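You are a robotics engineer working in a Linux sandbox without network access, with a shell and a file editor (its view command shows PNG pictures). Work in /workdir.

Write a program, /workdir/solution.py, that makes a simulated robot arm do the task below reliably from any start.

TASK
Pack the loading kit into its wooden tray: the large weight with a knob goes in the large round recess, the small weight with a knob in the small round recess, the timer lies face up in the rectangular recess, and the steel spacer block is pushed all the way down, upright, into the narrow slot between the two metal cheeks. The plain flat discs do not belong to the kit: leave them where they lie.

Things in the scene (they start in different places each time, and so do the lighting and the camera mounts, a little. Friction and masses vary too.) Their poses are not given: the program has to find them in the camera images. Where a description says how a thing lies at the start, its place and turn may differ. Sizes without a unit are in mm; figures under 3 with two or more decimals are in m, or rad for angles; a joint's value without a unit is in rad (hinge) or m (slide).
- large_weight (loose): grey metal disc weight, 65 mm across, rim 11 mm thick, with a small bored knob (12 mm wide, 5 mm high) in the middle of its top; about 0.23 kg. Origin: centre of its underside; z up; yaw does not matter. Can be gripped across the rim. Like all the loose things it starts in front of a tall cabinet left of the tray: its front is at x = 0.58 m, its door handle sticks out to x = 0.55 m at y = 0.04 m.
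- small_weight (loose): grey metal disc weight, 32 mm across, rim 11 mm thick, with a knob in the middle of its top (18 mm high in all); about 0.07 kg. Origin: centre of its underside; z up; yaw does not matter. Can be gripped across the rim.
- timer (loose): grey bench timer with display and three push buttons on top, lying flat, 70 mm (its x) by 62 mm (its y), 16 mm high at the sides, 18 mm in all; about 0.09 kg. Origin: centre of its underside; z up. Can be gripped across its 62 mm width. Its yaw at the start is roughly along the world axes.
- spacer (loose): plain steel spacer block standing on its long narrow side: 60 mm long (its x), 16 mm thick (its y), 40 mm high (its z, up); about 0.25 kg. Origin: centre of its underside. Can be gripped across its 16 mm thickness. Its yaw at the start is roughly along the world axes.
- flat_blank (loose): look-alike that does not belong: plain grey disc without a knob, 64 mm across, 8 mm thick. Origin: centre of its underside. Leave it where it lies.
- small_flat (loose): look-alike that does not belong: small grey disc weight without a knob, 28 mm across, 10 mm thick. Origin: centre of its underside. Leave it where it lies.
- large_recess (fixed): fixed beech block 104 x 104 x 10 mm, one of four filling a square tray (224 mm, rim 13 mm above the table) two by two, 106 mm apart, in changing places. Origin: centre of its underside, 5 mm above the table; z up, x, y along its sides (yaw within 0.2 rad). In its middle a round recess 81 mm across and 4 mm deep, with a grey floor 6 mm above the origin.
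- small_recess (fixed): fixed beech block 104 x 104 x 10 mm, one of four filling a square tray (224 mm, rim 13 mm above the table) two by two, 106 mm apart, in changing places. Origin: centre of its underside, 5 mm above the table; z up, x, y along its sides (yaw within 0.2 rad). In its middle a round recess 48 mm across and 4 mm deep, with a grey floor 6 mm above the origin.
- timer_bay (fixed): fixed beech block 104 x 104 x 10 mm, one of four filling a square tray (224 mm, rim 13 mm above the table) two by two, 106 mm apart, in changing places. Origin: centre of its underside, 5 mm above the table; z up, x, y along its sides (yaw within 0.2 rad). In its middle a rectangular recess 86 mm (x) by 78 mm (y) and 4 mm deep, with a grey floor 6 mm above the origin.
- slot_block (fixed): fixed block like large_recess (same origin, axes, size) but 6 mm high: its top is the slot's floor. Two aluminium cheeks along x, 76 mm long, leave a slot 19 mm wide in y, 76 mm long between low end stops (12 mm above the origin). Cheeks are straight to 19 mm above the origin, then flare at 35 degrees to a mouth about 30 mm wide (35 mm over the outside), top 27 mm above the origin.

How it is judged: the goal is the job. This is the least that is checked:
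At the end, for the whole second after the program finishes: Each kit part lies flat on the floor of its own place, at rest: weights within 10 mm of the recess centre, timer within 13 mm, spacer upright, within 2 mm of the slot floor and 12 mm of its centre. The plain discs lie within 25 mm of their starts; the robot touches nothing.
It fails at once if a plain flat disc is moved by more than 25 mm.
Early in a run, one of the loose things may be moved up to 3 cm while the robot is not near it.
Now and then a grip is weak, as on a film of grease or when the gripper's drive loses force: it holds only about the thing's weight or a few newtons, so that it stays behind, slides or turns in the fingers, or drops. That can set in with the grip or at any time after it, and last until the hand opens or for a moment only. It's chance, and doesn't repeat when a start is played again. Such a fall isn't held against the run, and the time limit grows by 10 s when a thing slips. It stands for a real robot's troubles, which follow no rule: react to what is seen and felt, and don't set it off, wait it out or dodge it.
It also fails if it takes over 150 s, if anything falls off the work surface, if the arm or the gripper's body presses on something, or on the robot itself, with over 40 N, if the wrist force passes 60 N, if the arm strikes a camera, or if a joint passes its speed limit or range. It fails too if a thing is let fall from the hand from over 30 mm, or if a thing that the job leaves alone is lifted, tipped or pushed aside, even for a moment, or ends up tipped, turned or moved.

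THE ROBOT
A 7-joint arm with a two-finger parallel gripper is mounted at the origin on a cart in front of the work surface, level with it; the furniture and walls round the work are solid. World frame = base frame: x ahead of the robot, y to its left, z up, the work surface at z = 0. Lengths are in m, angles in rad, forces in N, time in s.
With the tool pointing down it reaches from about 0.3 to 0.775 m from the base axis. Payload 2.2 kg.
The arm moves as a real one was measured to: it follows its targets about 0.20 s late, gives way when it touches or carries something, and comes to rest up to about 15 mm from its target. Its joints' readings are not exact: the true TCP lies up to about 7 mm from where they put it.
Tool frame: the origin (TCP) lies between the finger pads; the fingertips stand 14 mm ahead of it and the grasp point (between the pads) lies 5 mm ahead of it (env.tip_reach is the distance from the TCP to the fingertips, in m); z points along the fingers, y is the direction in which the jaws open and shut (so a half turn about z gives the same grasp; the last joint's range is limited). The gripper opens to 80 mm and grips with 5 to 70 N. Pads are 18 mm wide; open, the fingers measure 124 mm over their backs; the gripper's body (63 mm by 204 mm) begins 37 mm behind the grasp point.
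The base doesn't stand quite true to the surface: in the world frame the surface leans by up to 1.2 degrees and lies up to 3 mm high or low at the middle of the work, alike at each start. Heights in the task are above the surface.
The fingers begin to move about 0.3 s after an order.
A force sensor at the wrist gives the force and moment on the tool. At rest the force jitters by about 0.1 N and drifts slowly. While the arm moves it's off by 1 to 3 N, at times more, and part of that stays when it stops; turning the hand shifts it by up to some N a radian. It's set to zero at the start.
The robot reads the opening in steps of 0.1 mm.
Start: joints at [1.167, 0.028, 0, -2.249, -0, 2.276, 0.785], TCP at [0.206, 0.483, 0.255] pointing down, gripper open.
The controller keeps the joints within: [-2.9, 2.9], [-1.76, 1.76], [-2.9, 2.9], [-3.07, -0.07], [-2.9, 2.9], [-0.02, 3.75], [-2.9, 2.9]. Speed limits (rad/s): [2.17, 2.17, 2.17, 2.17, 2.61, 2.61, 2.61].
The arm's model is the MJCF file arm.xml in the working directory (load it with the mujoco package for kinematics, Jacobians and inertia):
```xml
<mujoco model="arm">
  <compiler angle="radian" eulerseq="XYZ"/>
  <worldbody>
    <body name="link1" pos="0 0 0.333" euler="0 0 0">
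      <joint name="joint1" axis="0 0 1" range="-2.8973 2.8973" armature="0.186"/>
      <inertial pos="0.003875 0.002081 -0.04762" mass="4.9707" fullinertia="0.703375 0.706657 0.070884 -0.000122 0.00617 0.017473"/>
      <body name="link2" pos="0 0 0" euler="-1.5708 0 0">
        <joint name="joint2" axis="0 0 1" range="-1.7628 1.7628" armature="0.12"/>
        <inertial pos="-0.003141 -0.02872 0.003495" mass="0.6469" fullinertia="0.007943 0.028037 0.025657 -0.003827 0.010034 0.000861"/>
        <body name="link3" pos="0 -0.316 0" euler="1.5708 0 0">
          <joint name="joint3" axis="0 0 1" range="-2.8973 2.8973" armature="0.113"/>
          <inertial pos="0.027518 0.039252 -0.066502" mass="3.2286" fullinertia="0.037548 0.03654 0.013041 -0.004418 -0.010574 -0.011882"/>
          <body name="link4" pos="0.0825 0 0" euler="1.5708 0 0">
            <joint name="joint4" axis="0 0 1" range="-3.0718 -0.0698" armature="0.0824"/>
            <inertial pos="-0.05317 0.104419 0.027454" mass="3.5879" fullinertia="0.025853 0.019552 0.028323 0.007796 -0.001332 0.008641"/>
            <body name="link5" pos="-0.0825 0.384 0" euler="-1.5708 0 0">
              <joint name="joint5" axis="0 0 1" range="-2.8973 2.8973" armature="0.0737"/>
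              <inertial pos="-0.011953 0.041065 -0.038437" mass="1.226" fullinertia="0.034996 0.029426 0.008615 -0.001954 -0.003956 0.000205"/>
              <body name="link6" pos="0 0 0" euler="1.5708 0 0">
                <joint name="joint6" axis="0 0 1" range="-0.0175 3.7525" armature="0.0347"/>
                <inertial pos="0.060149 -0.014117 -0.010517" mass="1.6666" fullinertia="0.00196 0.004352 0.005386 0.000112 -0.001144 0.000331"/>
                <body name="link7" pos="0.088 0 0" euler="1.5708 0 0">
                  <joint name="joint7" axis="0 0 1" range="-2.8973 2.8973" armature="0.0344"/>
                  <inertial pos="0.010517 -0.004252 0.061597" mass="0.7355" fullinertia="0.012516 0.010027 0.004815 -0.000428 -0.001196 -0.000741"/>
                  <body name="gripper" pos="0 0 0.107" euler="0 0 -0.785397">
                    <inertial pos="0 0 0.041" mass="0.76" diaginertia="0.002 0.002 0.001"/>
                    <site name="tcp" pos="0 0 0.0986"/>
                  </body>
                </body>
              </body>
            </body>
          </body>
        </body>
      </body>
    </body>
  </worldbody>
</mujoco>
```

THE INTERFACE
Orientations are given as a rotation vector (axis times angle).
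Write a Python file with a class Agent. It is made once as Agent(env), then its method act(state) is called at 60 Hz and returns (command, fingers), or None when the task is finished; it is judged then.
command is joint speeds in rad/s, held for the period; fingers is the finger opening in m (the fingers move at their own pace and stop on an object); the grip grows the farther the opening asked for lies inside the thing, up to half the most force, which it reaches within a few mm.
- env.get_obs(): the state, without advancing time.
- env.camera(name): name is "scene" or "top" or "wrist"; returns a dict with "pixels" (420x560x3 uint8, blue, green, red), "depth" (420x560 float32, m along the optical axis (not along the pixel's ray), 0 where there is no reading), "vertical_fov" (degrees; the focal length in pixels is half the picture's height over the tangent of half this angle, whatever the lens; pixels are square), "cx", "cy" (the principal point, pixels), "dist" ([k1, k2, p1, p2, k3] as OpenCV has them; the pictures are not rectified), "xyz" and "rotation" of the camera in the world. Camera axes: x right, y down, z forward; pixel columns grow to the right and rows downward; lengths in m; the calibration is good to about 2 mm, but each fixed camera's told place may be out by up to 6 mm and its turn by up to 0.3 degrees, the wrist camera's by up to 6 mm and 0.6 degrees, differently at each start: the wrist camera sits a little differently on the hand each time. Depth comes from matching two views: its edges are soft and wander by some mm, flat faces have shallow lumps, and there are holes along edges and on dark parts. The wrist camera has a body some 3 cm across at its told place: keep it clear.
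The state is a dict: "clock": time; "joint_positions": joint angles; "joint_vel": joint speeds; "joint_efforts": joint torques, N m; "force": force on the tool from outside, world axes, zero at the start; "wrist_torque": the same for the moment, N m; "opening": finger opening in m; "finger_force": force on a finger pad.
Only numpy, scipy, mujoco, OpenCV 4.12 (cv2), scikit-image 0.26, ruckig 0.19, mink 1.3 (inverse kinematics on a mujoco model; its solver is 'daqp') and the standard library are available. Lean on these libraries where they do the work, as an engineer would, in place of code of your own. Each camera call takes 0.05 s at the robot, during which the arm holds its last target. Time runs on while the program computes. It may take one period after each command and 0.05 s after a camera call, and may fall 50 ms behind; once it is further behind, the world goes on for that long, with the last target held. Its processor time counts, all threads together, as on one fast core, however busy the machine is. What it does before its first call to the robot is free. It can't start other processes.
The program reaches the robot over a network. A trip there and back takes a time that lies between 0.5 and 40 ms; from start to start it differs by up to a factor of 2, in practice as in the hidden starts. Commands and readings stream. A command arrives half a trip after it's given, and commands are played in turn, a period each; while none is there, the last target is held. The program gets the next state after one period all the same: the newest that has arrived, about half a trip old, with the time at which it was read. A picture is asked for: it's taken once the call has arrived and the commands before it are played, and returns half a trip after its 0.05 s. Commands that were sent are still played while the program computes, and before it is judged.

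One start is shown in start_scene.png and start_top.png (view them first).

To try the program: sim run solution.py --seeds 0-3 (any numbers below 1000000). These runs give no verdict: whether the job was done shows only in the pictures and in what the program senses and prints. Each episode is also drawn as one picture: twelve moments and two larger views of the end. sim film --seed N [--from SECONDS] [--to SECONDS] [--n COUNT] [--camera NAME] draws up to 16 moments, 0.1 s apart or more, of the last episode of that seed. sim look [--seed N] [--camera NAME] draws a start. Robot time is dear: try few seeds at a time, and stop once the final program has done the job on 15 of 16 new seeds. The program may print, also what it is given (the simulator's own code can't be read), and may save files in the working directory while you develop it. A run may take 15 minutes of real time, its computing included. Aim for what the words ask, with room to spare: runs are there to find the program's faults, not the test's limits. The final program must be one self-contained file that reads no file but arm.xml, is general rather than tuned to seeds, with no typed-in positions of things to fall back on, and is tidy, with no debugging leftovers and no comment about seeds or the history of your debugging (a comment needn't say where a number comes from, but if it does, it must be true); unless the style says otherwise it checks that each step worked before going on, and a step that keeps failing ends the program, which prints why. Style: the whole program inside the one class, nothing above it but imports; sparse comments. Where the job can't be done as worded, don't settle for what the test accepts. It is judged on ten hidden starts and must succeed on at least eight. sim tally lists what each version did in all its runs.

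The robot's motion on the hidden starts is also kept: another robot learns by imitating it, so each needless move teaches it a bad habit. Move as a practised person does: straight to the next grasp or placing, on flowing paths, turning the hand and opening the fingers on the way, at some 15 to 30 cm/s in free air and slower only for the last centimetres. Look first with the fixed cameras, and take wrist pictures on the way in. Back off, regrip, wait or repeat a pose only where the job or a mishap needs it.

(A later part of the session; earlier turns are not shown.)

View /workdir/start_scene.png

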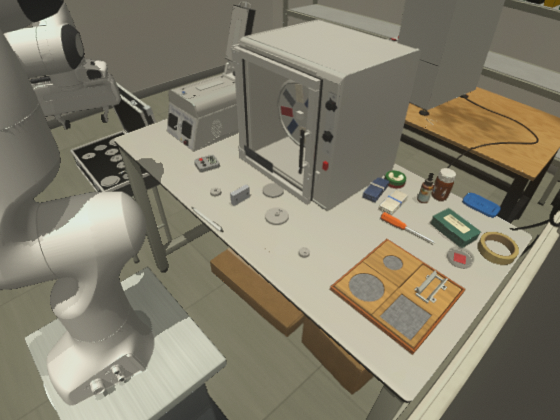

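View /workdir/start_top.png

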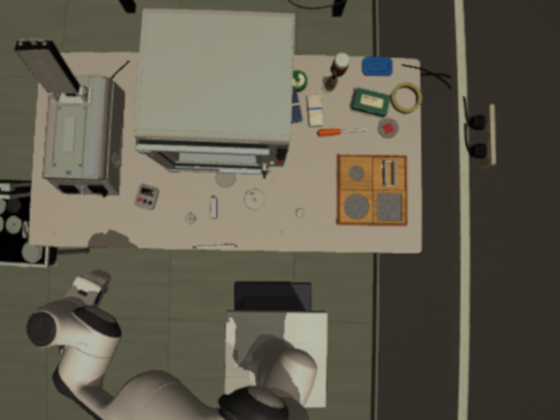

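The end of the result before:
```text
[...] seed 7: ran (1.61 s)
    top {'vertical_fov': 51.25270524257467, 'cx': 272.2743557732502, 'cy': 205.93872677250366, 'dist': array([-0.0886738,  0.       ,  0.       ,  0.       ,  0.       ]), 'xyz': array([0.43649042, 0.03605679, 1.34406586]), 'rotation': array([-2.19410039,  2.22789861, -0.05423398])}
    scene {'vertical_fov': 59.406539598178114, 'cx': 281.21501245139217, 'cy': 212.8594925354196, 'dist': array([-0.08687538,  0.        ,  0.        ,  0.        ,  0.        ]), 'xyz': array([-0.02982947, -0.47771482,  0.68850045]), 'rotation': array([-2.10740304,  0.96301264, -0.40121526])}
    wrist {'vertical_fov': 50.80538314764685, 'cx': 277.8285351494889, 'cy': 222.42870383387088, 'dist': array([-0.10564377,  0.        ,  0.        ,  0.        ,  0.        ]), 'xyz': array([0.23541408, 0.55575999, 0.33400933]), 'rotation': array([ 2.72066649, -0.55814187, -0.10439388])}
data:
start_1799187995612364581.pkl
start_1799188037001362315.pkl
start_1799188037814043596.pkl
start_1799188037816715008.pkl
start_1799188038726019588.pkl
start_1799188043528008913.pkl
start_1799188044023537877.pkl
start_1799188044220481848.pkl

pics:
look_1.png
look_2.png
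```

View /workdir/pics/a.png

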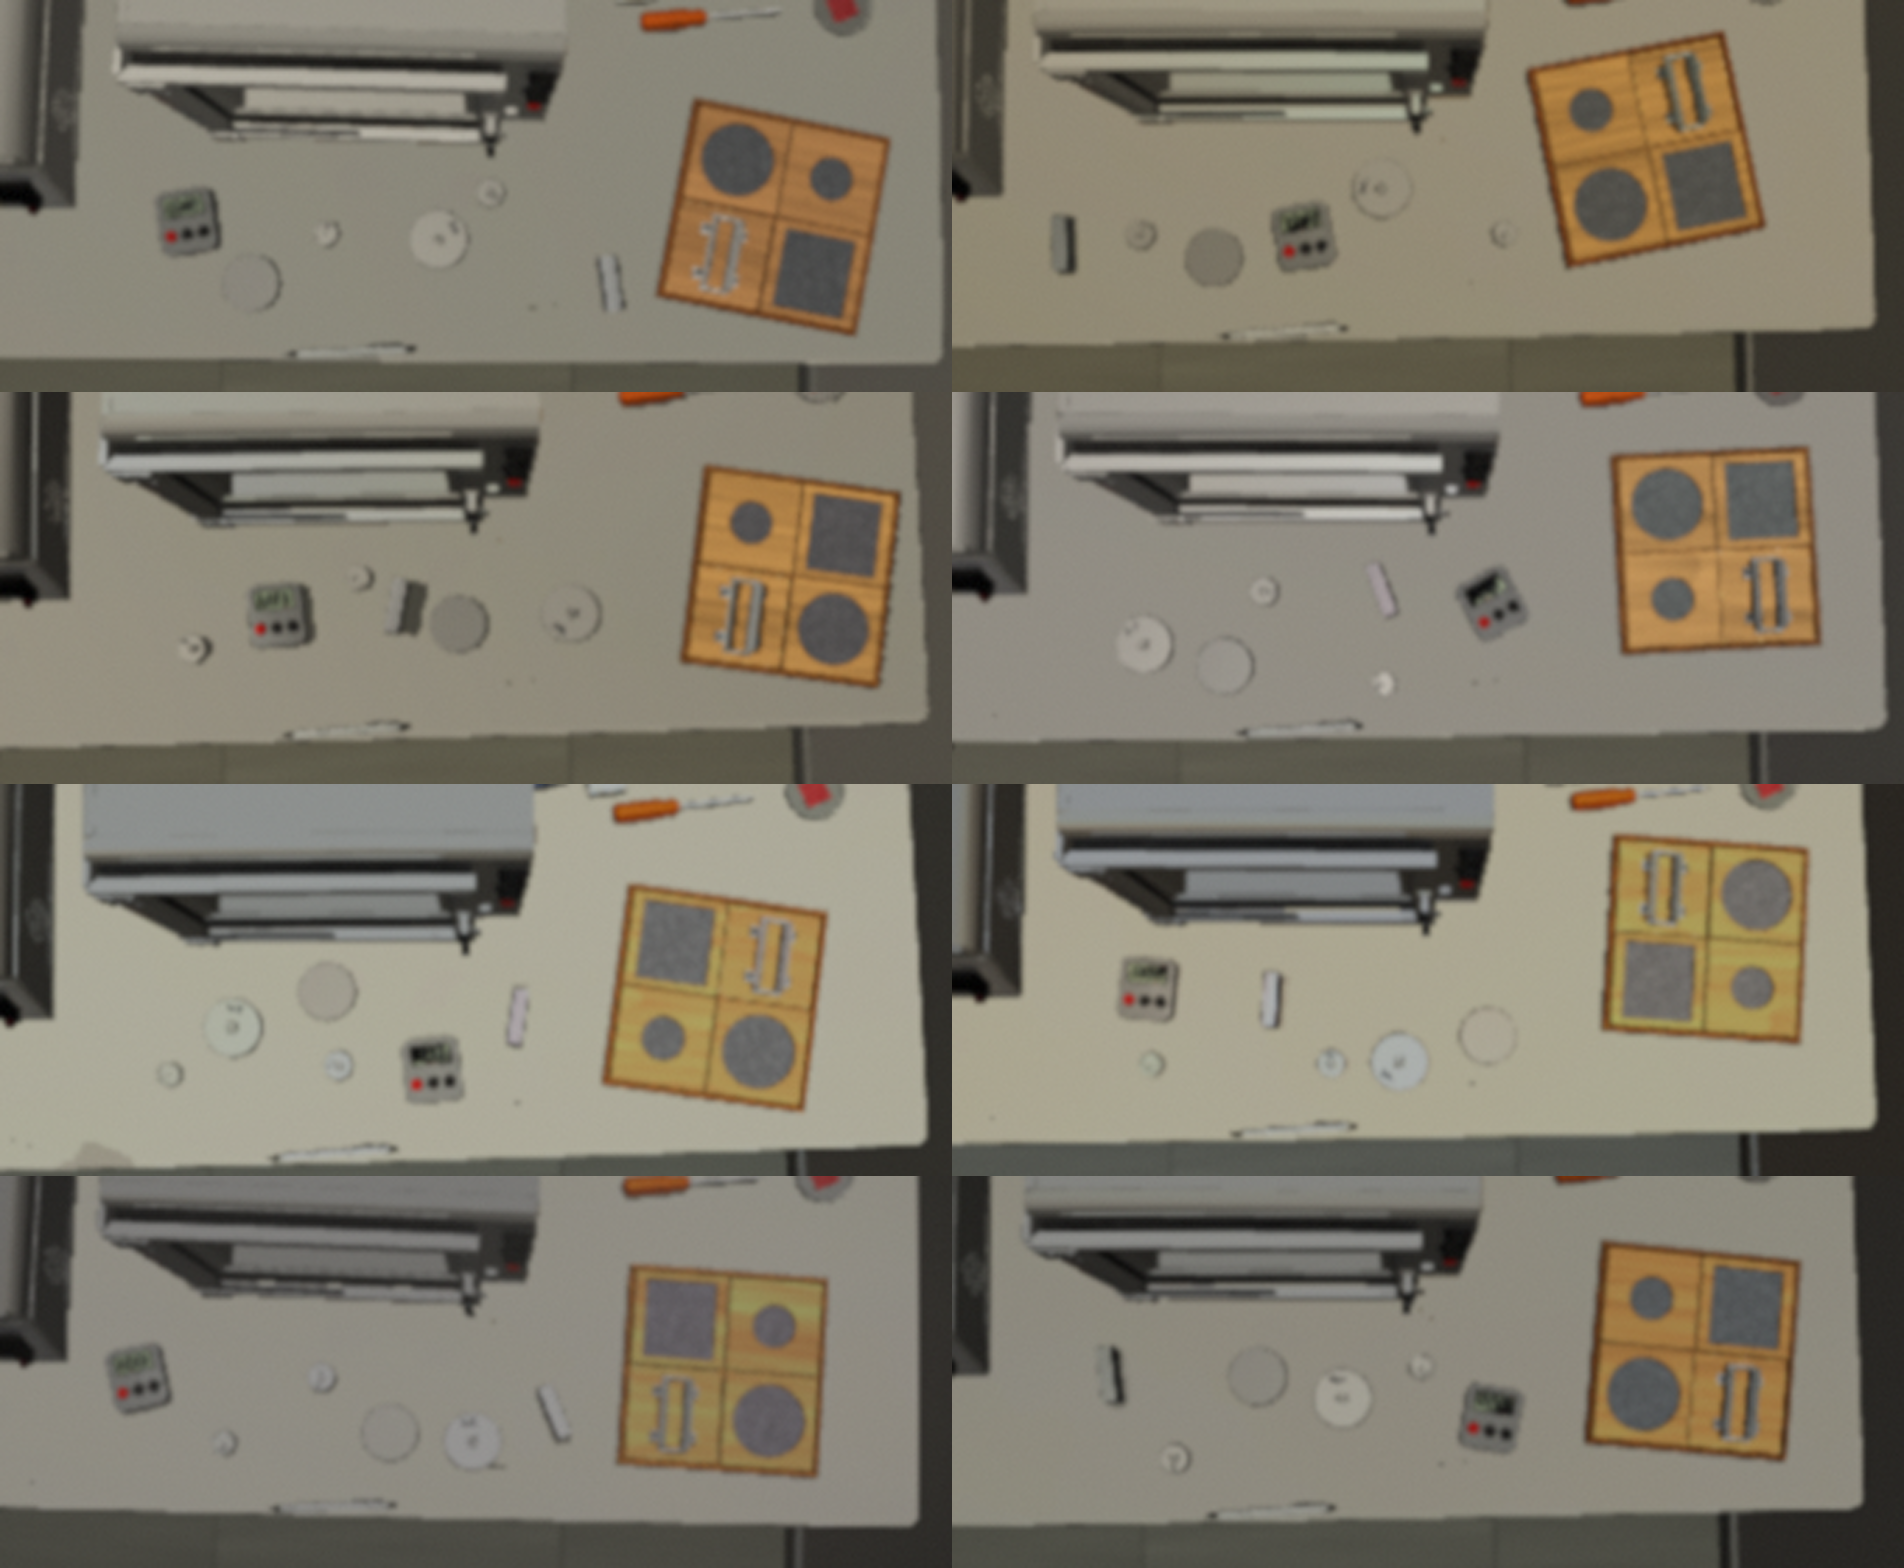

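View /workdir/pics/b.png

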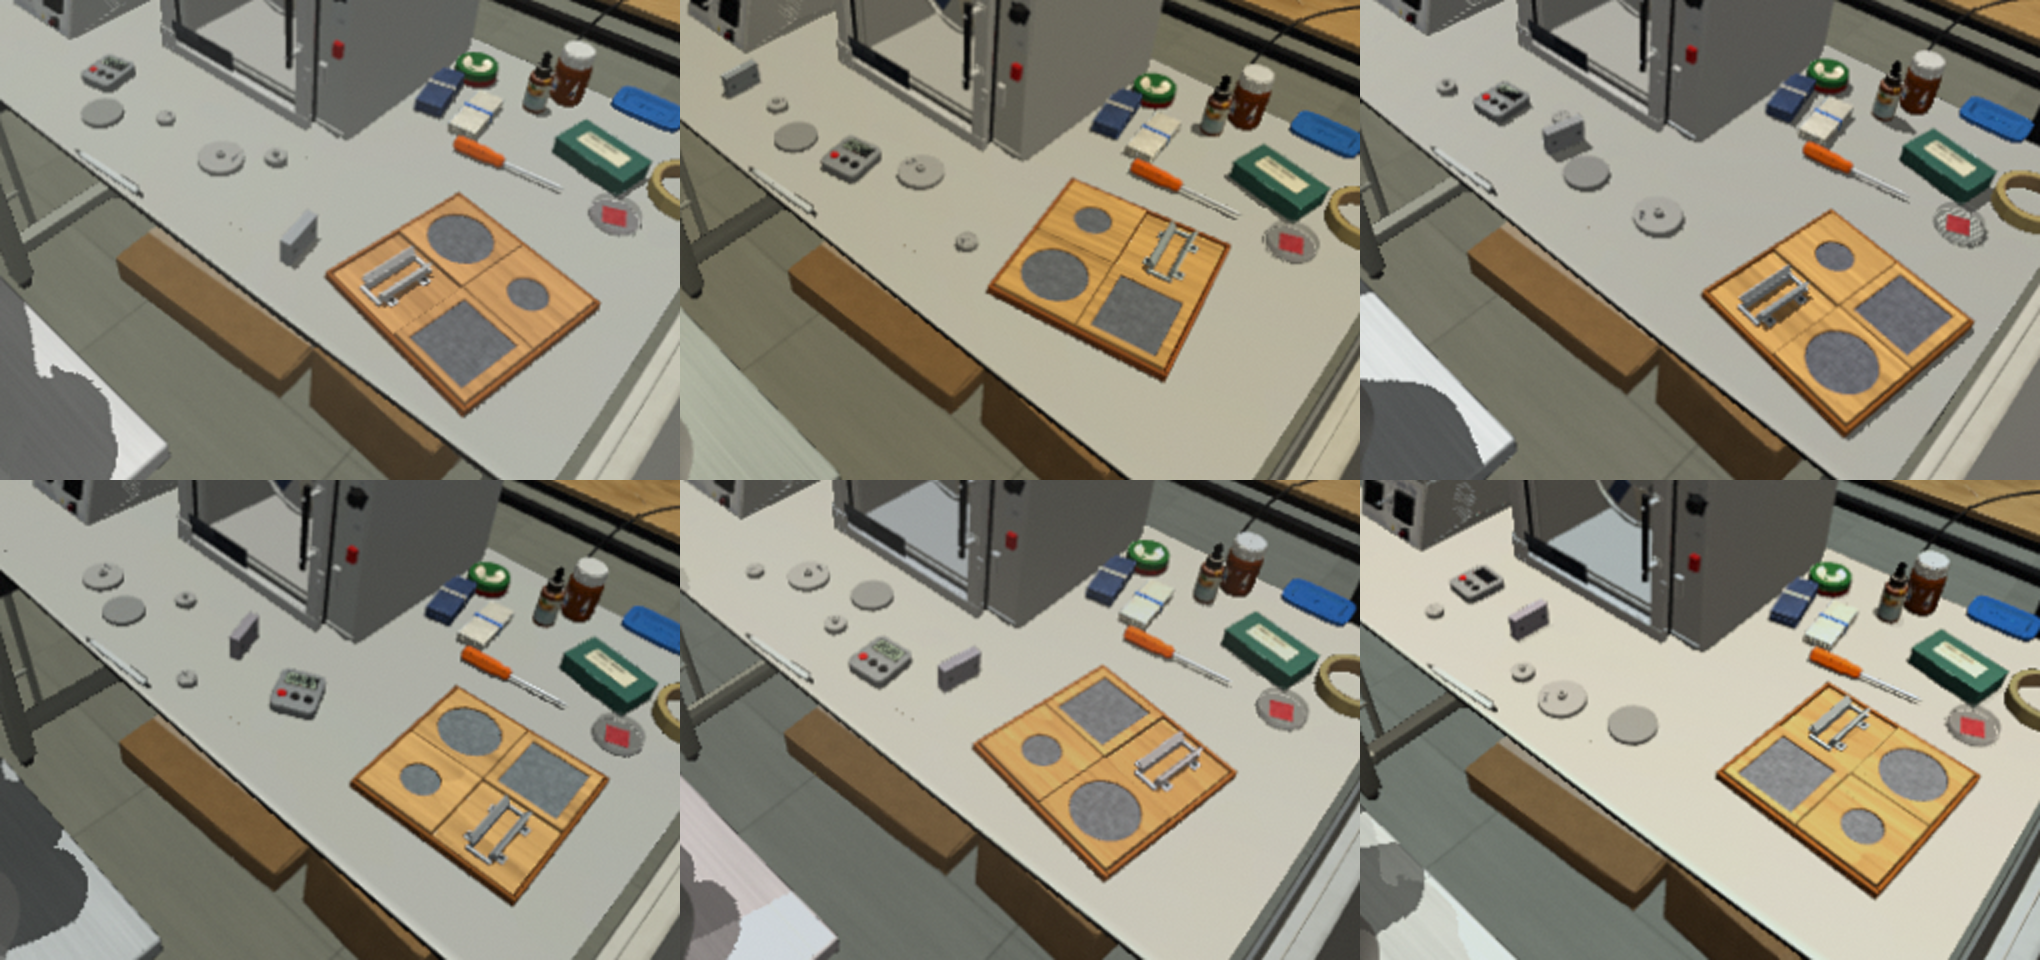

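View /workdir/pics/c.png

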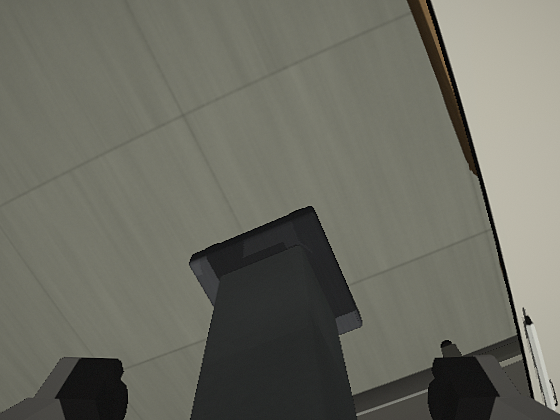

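```bash
cd /workdir; cat > dev/u.py <<'E'
import pickle,glob,cv2,numpy as np,mujoco
from scipy.spatial.transform import Rotation as Ro
np.set_printoptions(precision=4,suppress=True,linewidth=160)
def K(c):
    f=210/np.tan(np.radians(c['vertical_fov'])/2); return np.array([[f,0,c['cx']],[0,f,c['cy']],[0,0,1]])
def rays(c):
    u,v=np.meshgrid(np.arange(560.),np.arange(420.))
    p=cv2.undistortPoints(np.stack([u,v],-1).reshape(-1,1,2),K(c),c['dist']).reshape(420,560,2)
    return np.dstack([p,np.ones((420,560))])
def cloud(c):
    return (rays(c)*c['depth'][...,None])@Ro.from_rotvec(c['rotation']).as_matrix().T+c['xyz']
m=mujoco.MjModel.from_xml_path('/workdir/arm.xml');dd=mujoco.MjData(m)
def fk(q):
    dd.qpos[:]=q;mujoco.mj_kinematics(m,dd);return dd.site_xpos[0].copy(),dd.site_xmat[0].reshape(3,3).copy()
def plane(P):
    A=np.c_[P[:,0]-.45,P[:,1],np.ones(len(P))];k=np.ones(len(P),bool)
    for t in (.01,.006,.004,.003,.003):
        w=np.linalg.lstsq(A[k],P[k,2],rcond=None)[0];r=P[:,2]-A@w;k=abs(r)<t
    return w,r[k].std()
def cm(h,lo,hi,bad=None):
    im=cv2.applyColorMap(np.clip((h-lo)/(hi-lo)*255,0,255).astype(np.uint8),cv2.COLORMAP_TURBO)
    if bad is not None: im[bad]=0
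    return im
E
cat > dev/v2.py <<'E'
from u import *
fs=sorted(glob.glob('data/start_*'))
rows=[]
for i,f in enumerate(fs):
    d=pickle.load(open(f,'rb'));o=[]
    for n in('top','scene'):
        c=d[n];P=cloud(c);k=(P[...,0]>.36)&(P[...,0]<.56)&(P[...,1]>-.4)&(P[...,1]<.5)&(abs(P[...,2])<.03)&(c['depth']>0)
        w,s=plane(P[k]);print(n,w,s,np.std((c['depth']-d[n+'2']['depth'])[k&(d[n+'2']['depth']>0)]))
        h=P[...,2]-(w[0]*(P[...,0]-.45)+w[1]*P[...,1]+w[2])
        im=cm(h,-.005,.025,c['depth']==0)
        o.append(cv2.resize(im[130:290,100:440] if n=='top' else im[140:300,150:490],None,fx=2.8,fy=2.8,interpolation=cv2.INTER_NEAREST))
    rows.append(np.hstack(o))
cv2.imwrite('pics/a.png',np.vstack(rows[:4]))
p,R=fk(d['st']['joint_positions']);c=d['wrist']
print(p,R,R.T@(c['xyz']-p),R.T@Ro.from_rotvec(c['rotation']).as_matrix())
cv2.imwrite('pics/c.png',cm(c['depth'],0,.4,c['depth']==0))
P=cloud(d['top']); cv2.imwrite('pics/b.png',cv2.resize(cm(P[...,2],-.1,.6,d['top']['depth']==0),None,fx=2,fy=2))
for n in ('top','scene'):
  P=cloud(d[n])[d[n]['depth']>0]
  for y in np.arange(-.1,.7,.04):
    k=(abs(P[:,1]-y)<.02)&(P[:,2]>.06)&(P[:,0]>.4)&(P[:,0]<.7)
    if k.sum()>5: print(n,round(y,2),np.sort(P[k,0])[2].round(3),P[k,2].max().round(3))
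E
PYTHONPATH=dev python3 dev/v2.py
```

View /workdir/pics/a.png

View /workdir/pics/b.png

View /workdir/pics/c.png

```text
Traceback (most recent call last):
  File "/workdir/dev/v2.py", line 1, in <module>
    from u import *
  File "/workdir/dev/u.py", line 1, in <module>
    import pickle,glob,cv2,numpy as np,mujoco
ModuleNotFoundError: No module named 'cv2'
```

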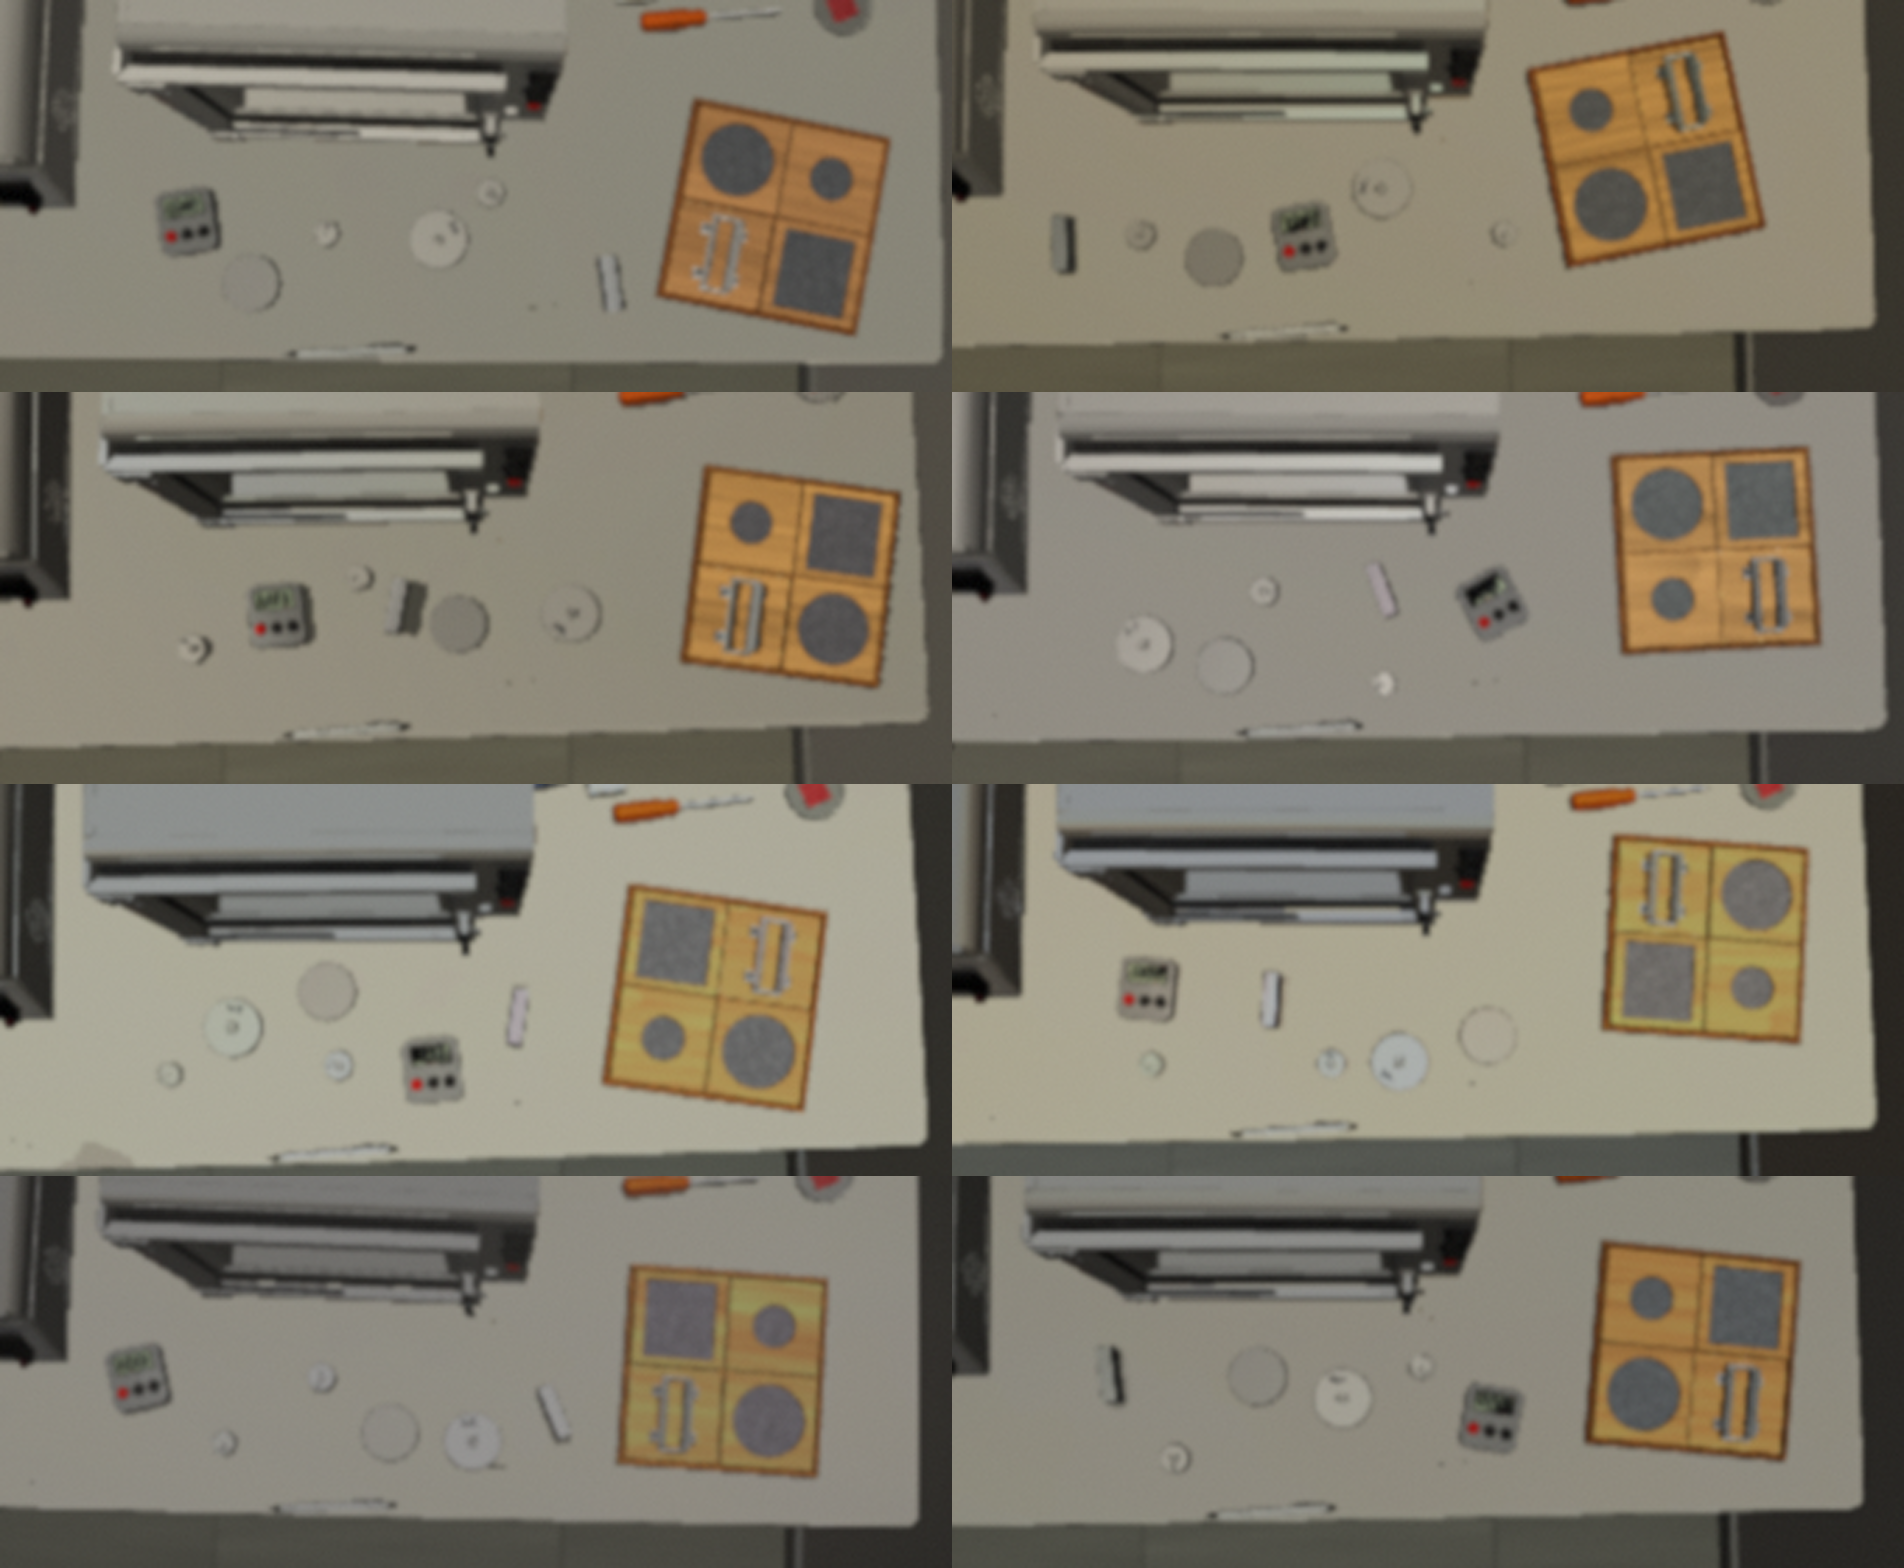

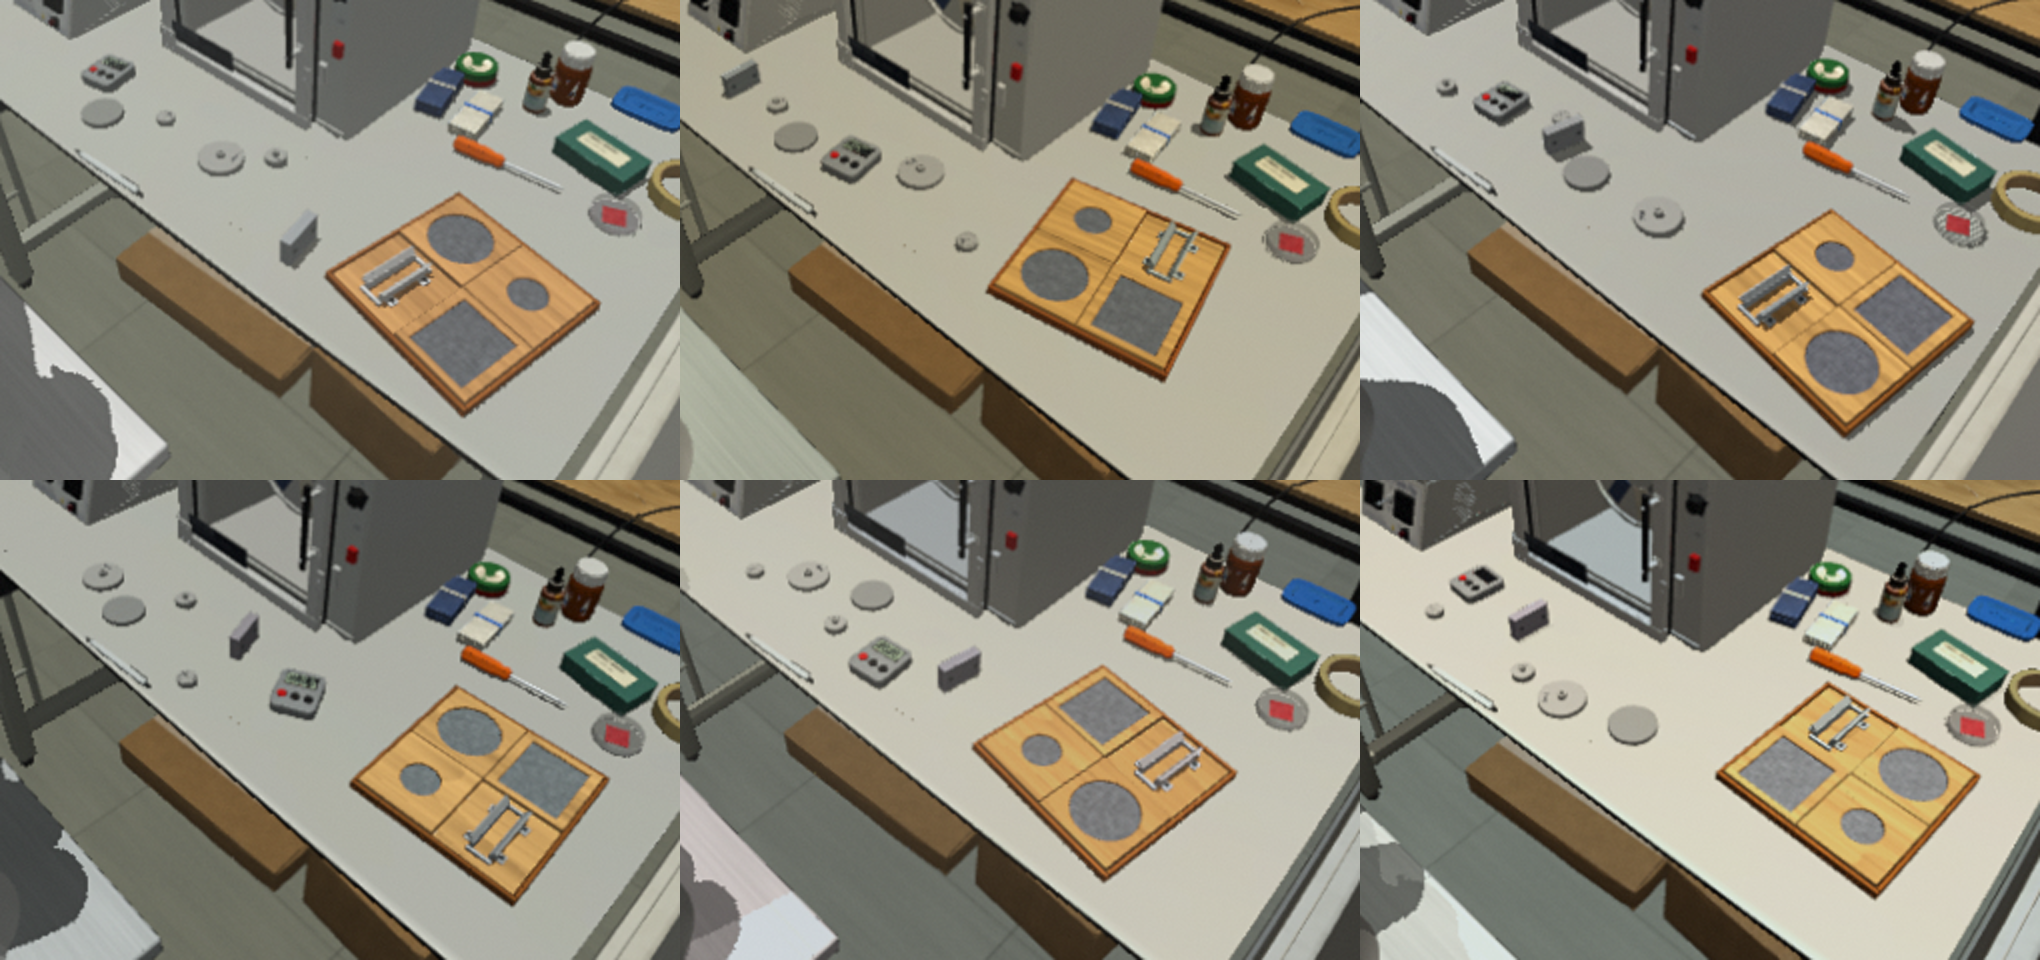

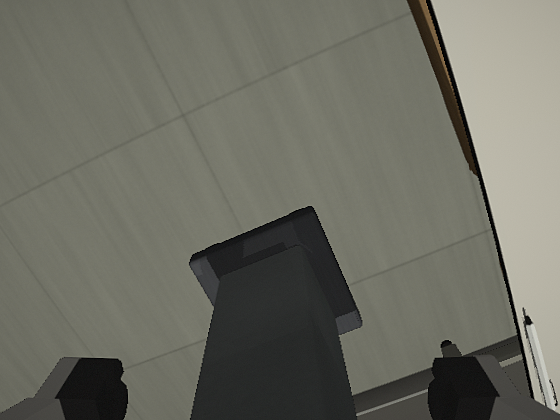

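```bash
cd /workdir; python3 dev/v2.py
```

```text
top [-0.0025  0.0029  0.0032] 0.0016896852333738715 0.0041104923
scene [ 0.0093 -0.0005  0.0102] 0.0016807261289423219 0.0027412048
top [-0.0075  0.0145  0.    ] 0.0016466019497794013 0.0041391044
scene [-0.0072  0.0166 -0.0022] 0.0014041893204723734 0.0027224687
top [0.0077 0.0056 0.004 ] 0.0016839913280463884 0.0042637167
scene [0.0208 0.0026 0.0021] 0.0017087140031027256 0.0028069552
top [-0.0048  0.0042  0.0083] 0.0016430504274632717 0.0042127986
scene [0.0166 0.0047 0.0004] 0.0015283055994012148 0.0028763835
top [-0.0058  0.0054 -0.0012] 0.0016576148658835287 0.0041791676
scene [0.0125 0.004  0.0039] 0.0016462730114790653 0.0027267234
top [-0.0061  0.0106 -0.0007] 0.0016569456147267892 0.004266693
scene [-0.0049  0.0099  0.0002] 0.0014009731201014095 0.0027173324
top [-0.0019  0.0026  0.0058] 0.001686660282271238 0.004265732
scene [0.0138 0.0085 0.0051] 0.001553995885445016 0.0027127622
top [ 0.0095  0.0038 -0.0002] 0.0016706046346841716 0.0041170223
scene [0.0315 0.004  0.0025] 0.001692239261320747 0.0027554703
[0.2061 0.4823 0.2547] [[ 0.3929  0.9196 -0.0003]
 [ 0.9196 -0.3929 -0.0006]
 [-0.0007 -0.     -1.    ]] [ 0.079  -0.0019 -0.0794] [[-0.0009 -0.9326 -0.3609]
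 [ 1.     -0.0008 -0.0003]
 [-0.     -0.3609  0.9326]]
top -0.02 0.594 0.399
top 0.02 0.558 0.4
top 0.06 0.56 0.4
top 0.1 0.584 0.402
top 0.14 0.585 0.401
top 0.18 0.586 0.402
top 0.22 0.587 0.402
top 0.26 0.584 0.403
top 0.3 0.582 0.404
top 0.34 0.582 0.403
top 0.5 0.521 0.174
top 0.54 0.519 0.181
top 0.58 0.516 0.187
top 0.62 0.51 0.183
top 0.66 0.513 0.18
scene -0.02 0.588 0.397
scene 0.02 0.552 0.396
scene 0.06 0.552 0.396
scene 0.1 0.58 0.397
scene 0.14 0.581 0.398
scene 0.18 0.58 0.398
scene 0.22 0.581 0.398
scene 0.26 0.579 0.398
scene 0.3 0.577 0.399
scene 0.34 0.577 0.399
scene 0.38 0.604 0.389
scene 0.42 0.653 0.351
scene 0.46 0.674 0.341
scene 0.5 0.517 0.176
scene 0.54 0.509 0.18
scene 0.58 0.511 0.186
scene 0.62 0.507 0.184
scene 0.66 0.509 0.179
```

View /workdir/pics/a.png

View /workdir/pics/b.png

View /workdir/pics/c.png

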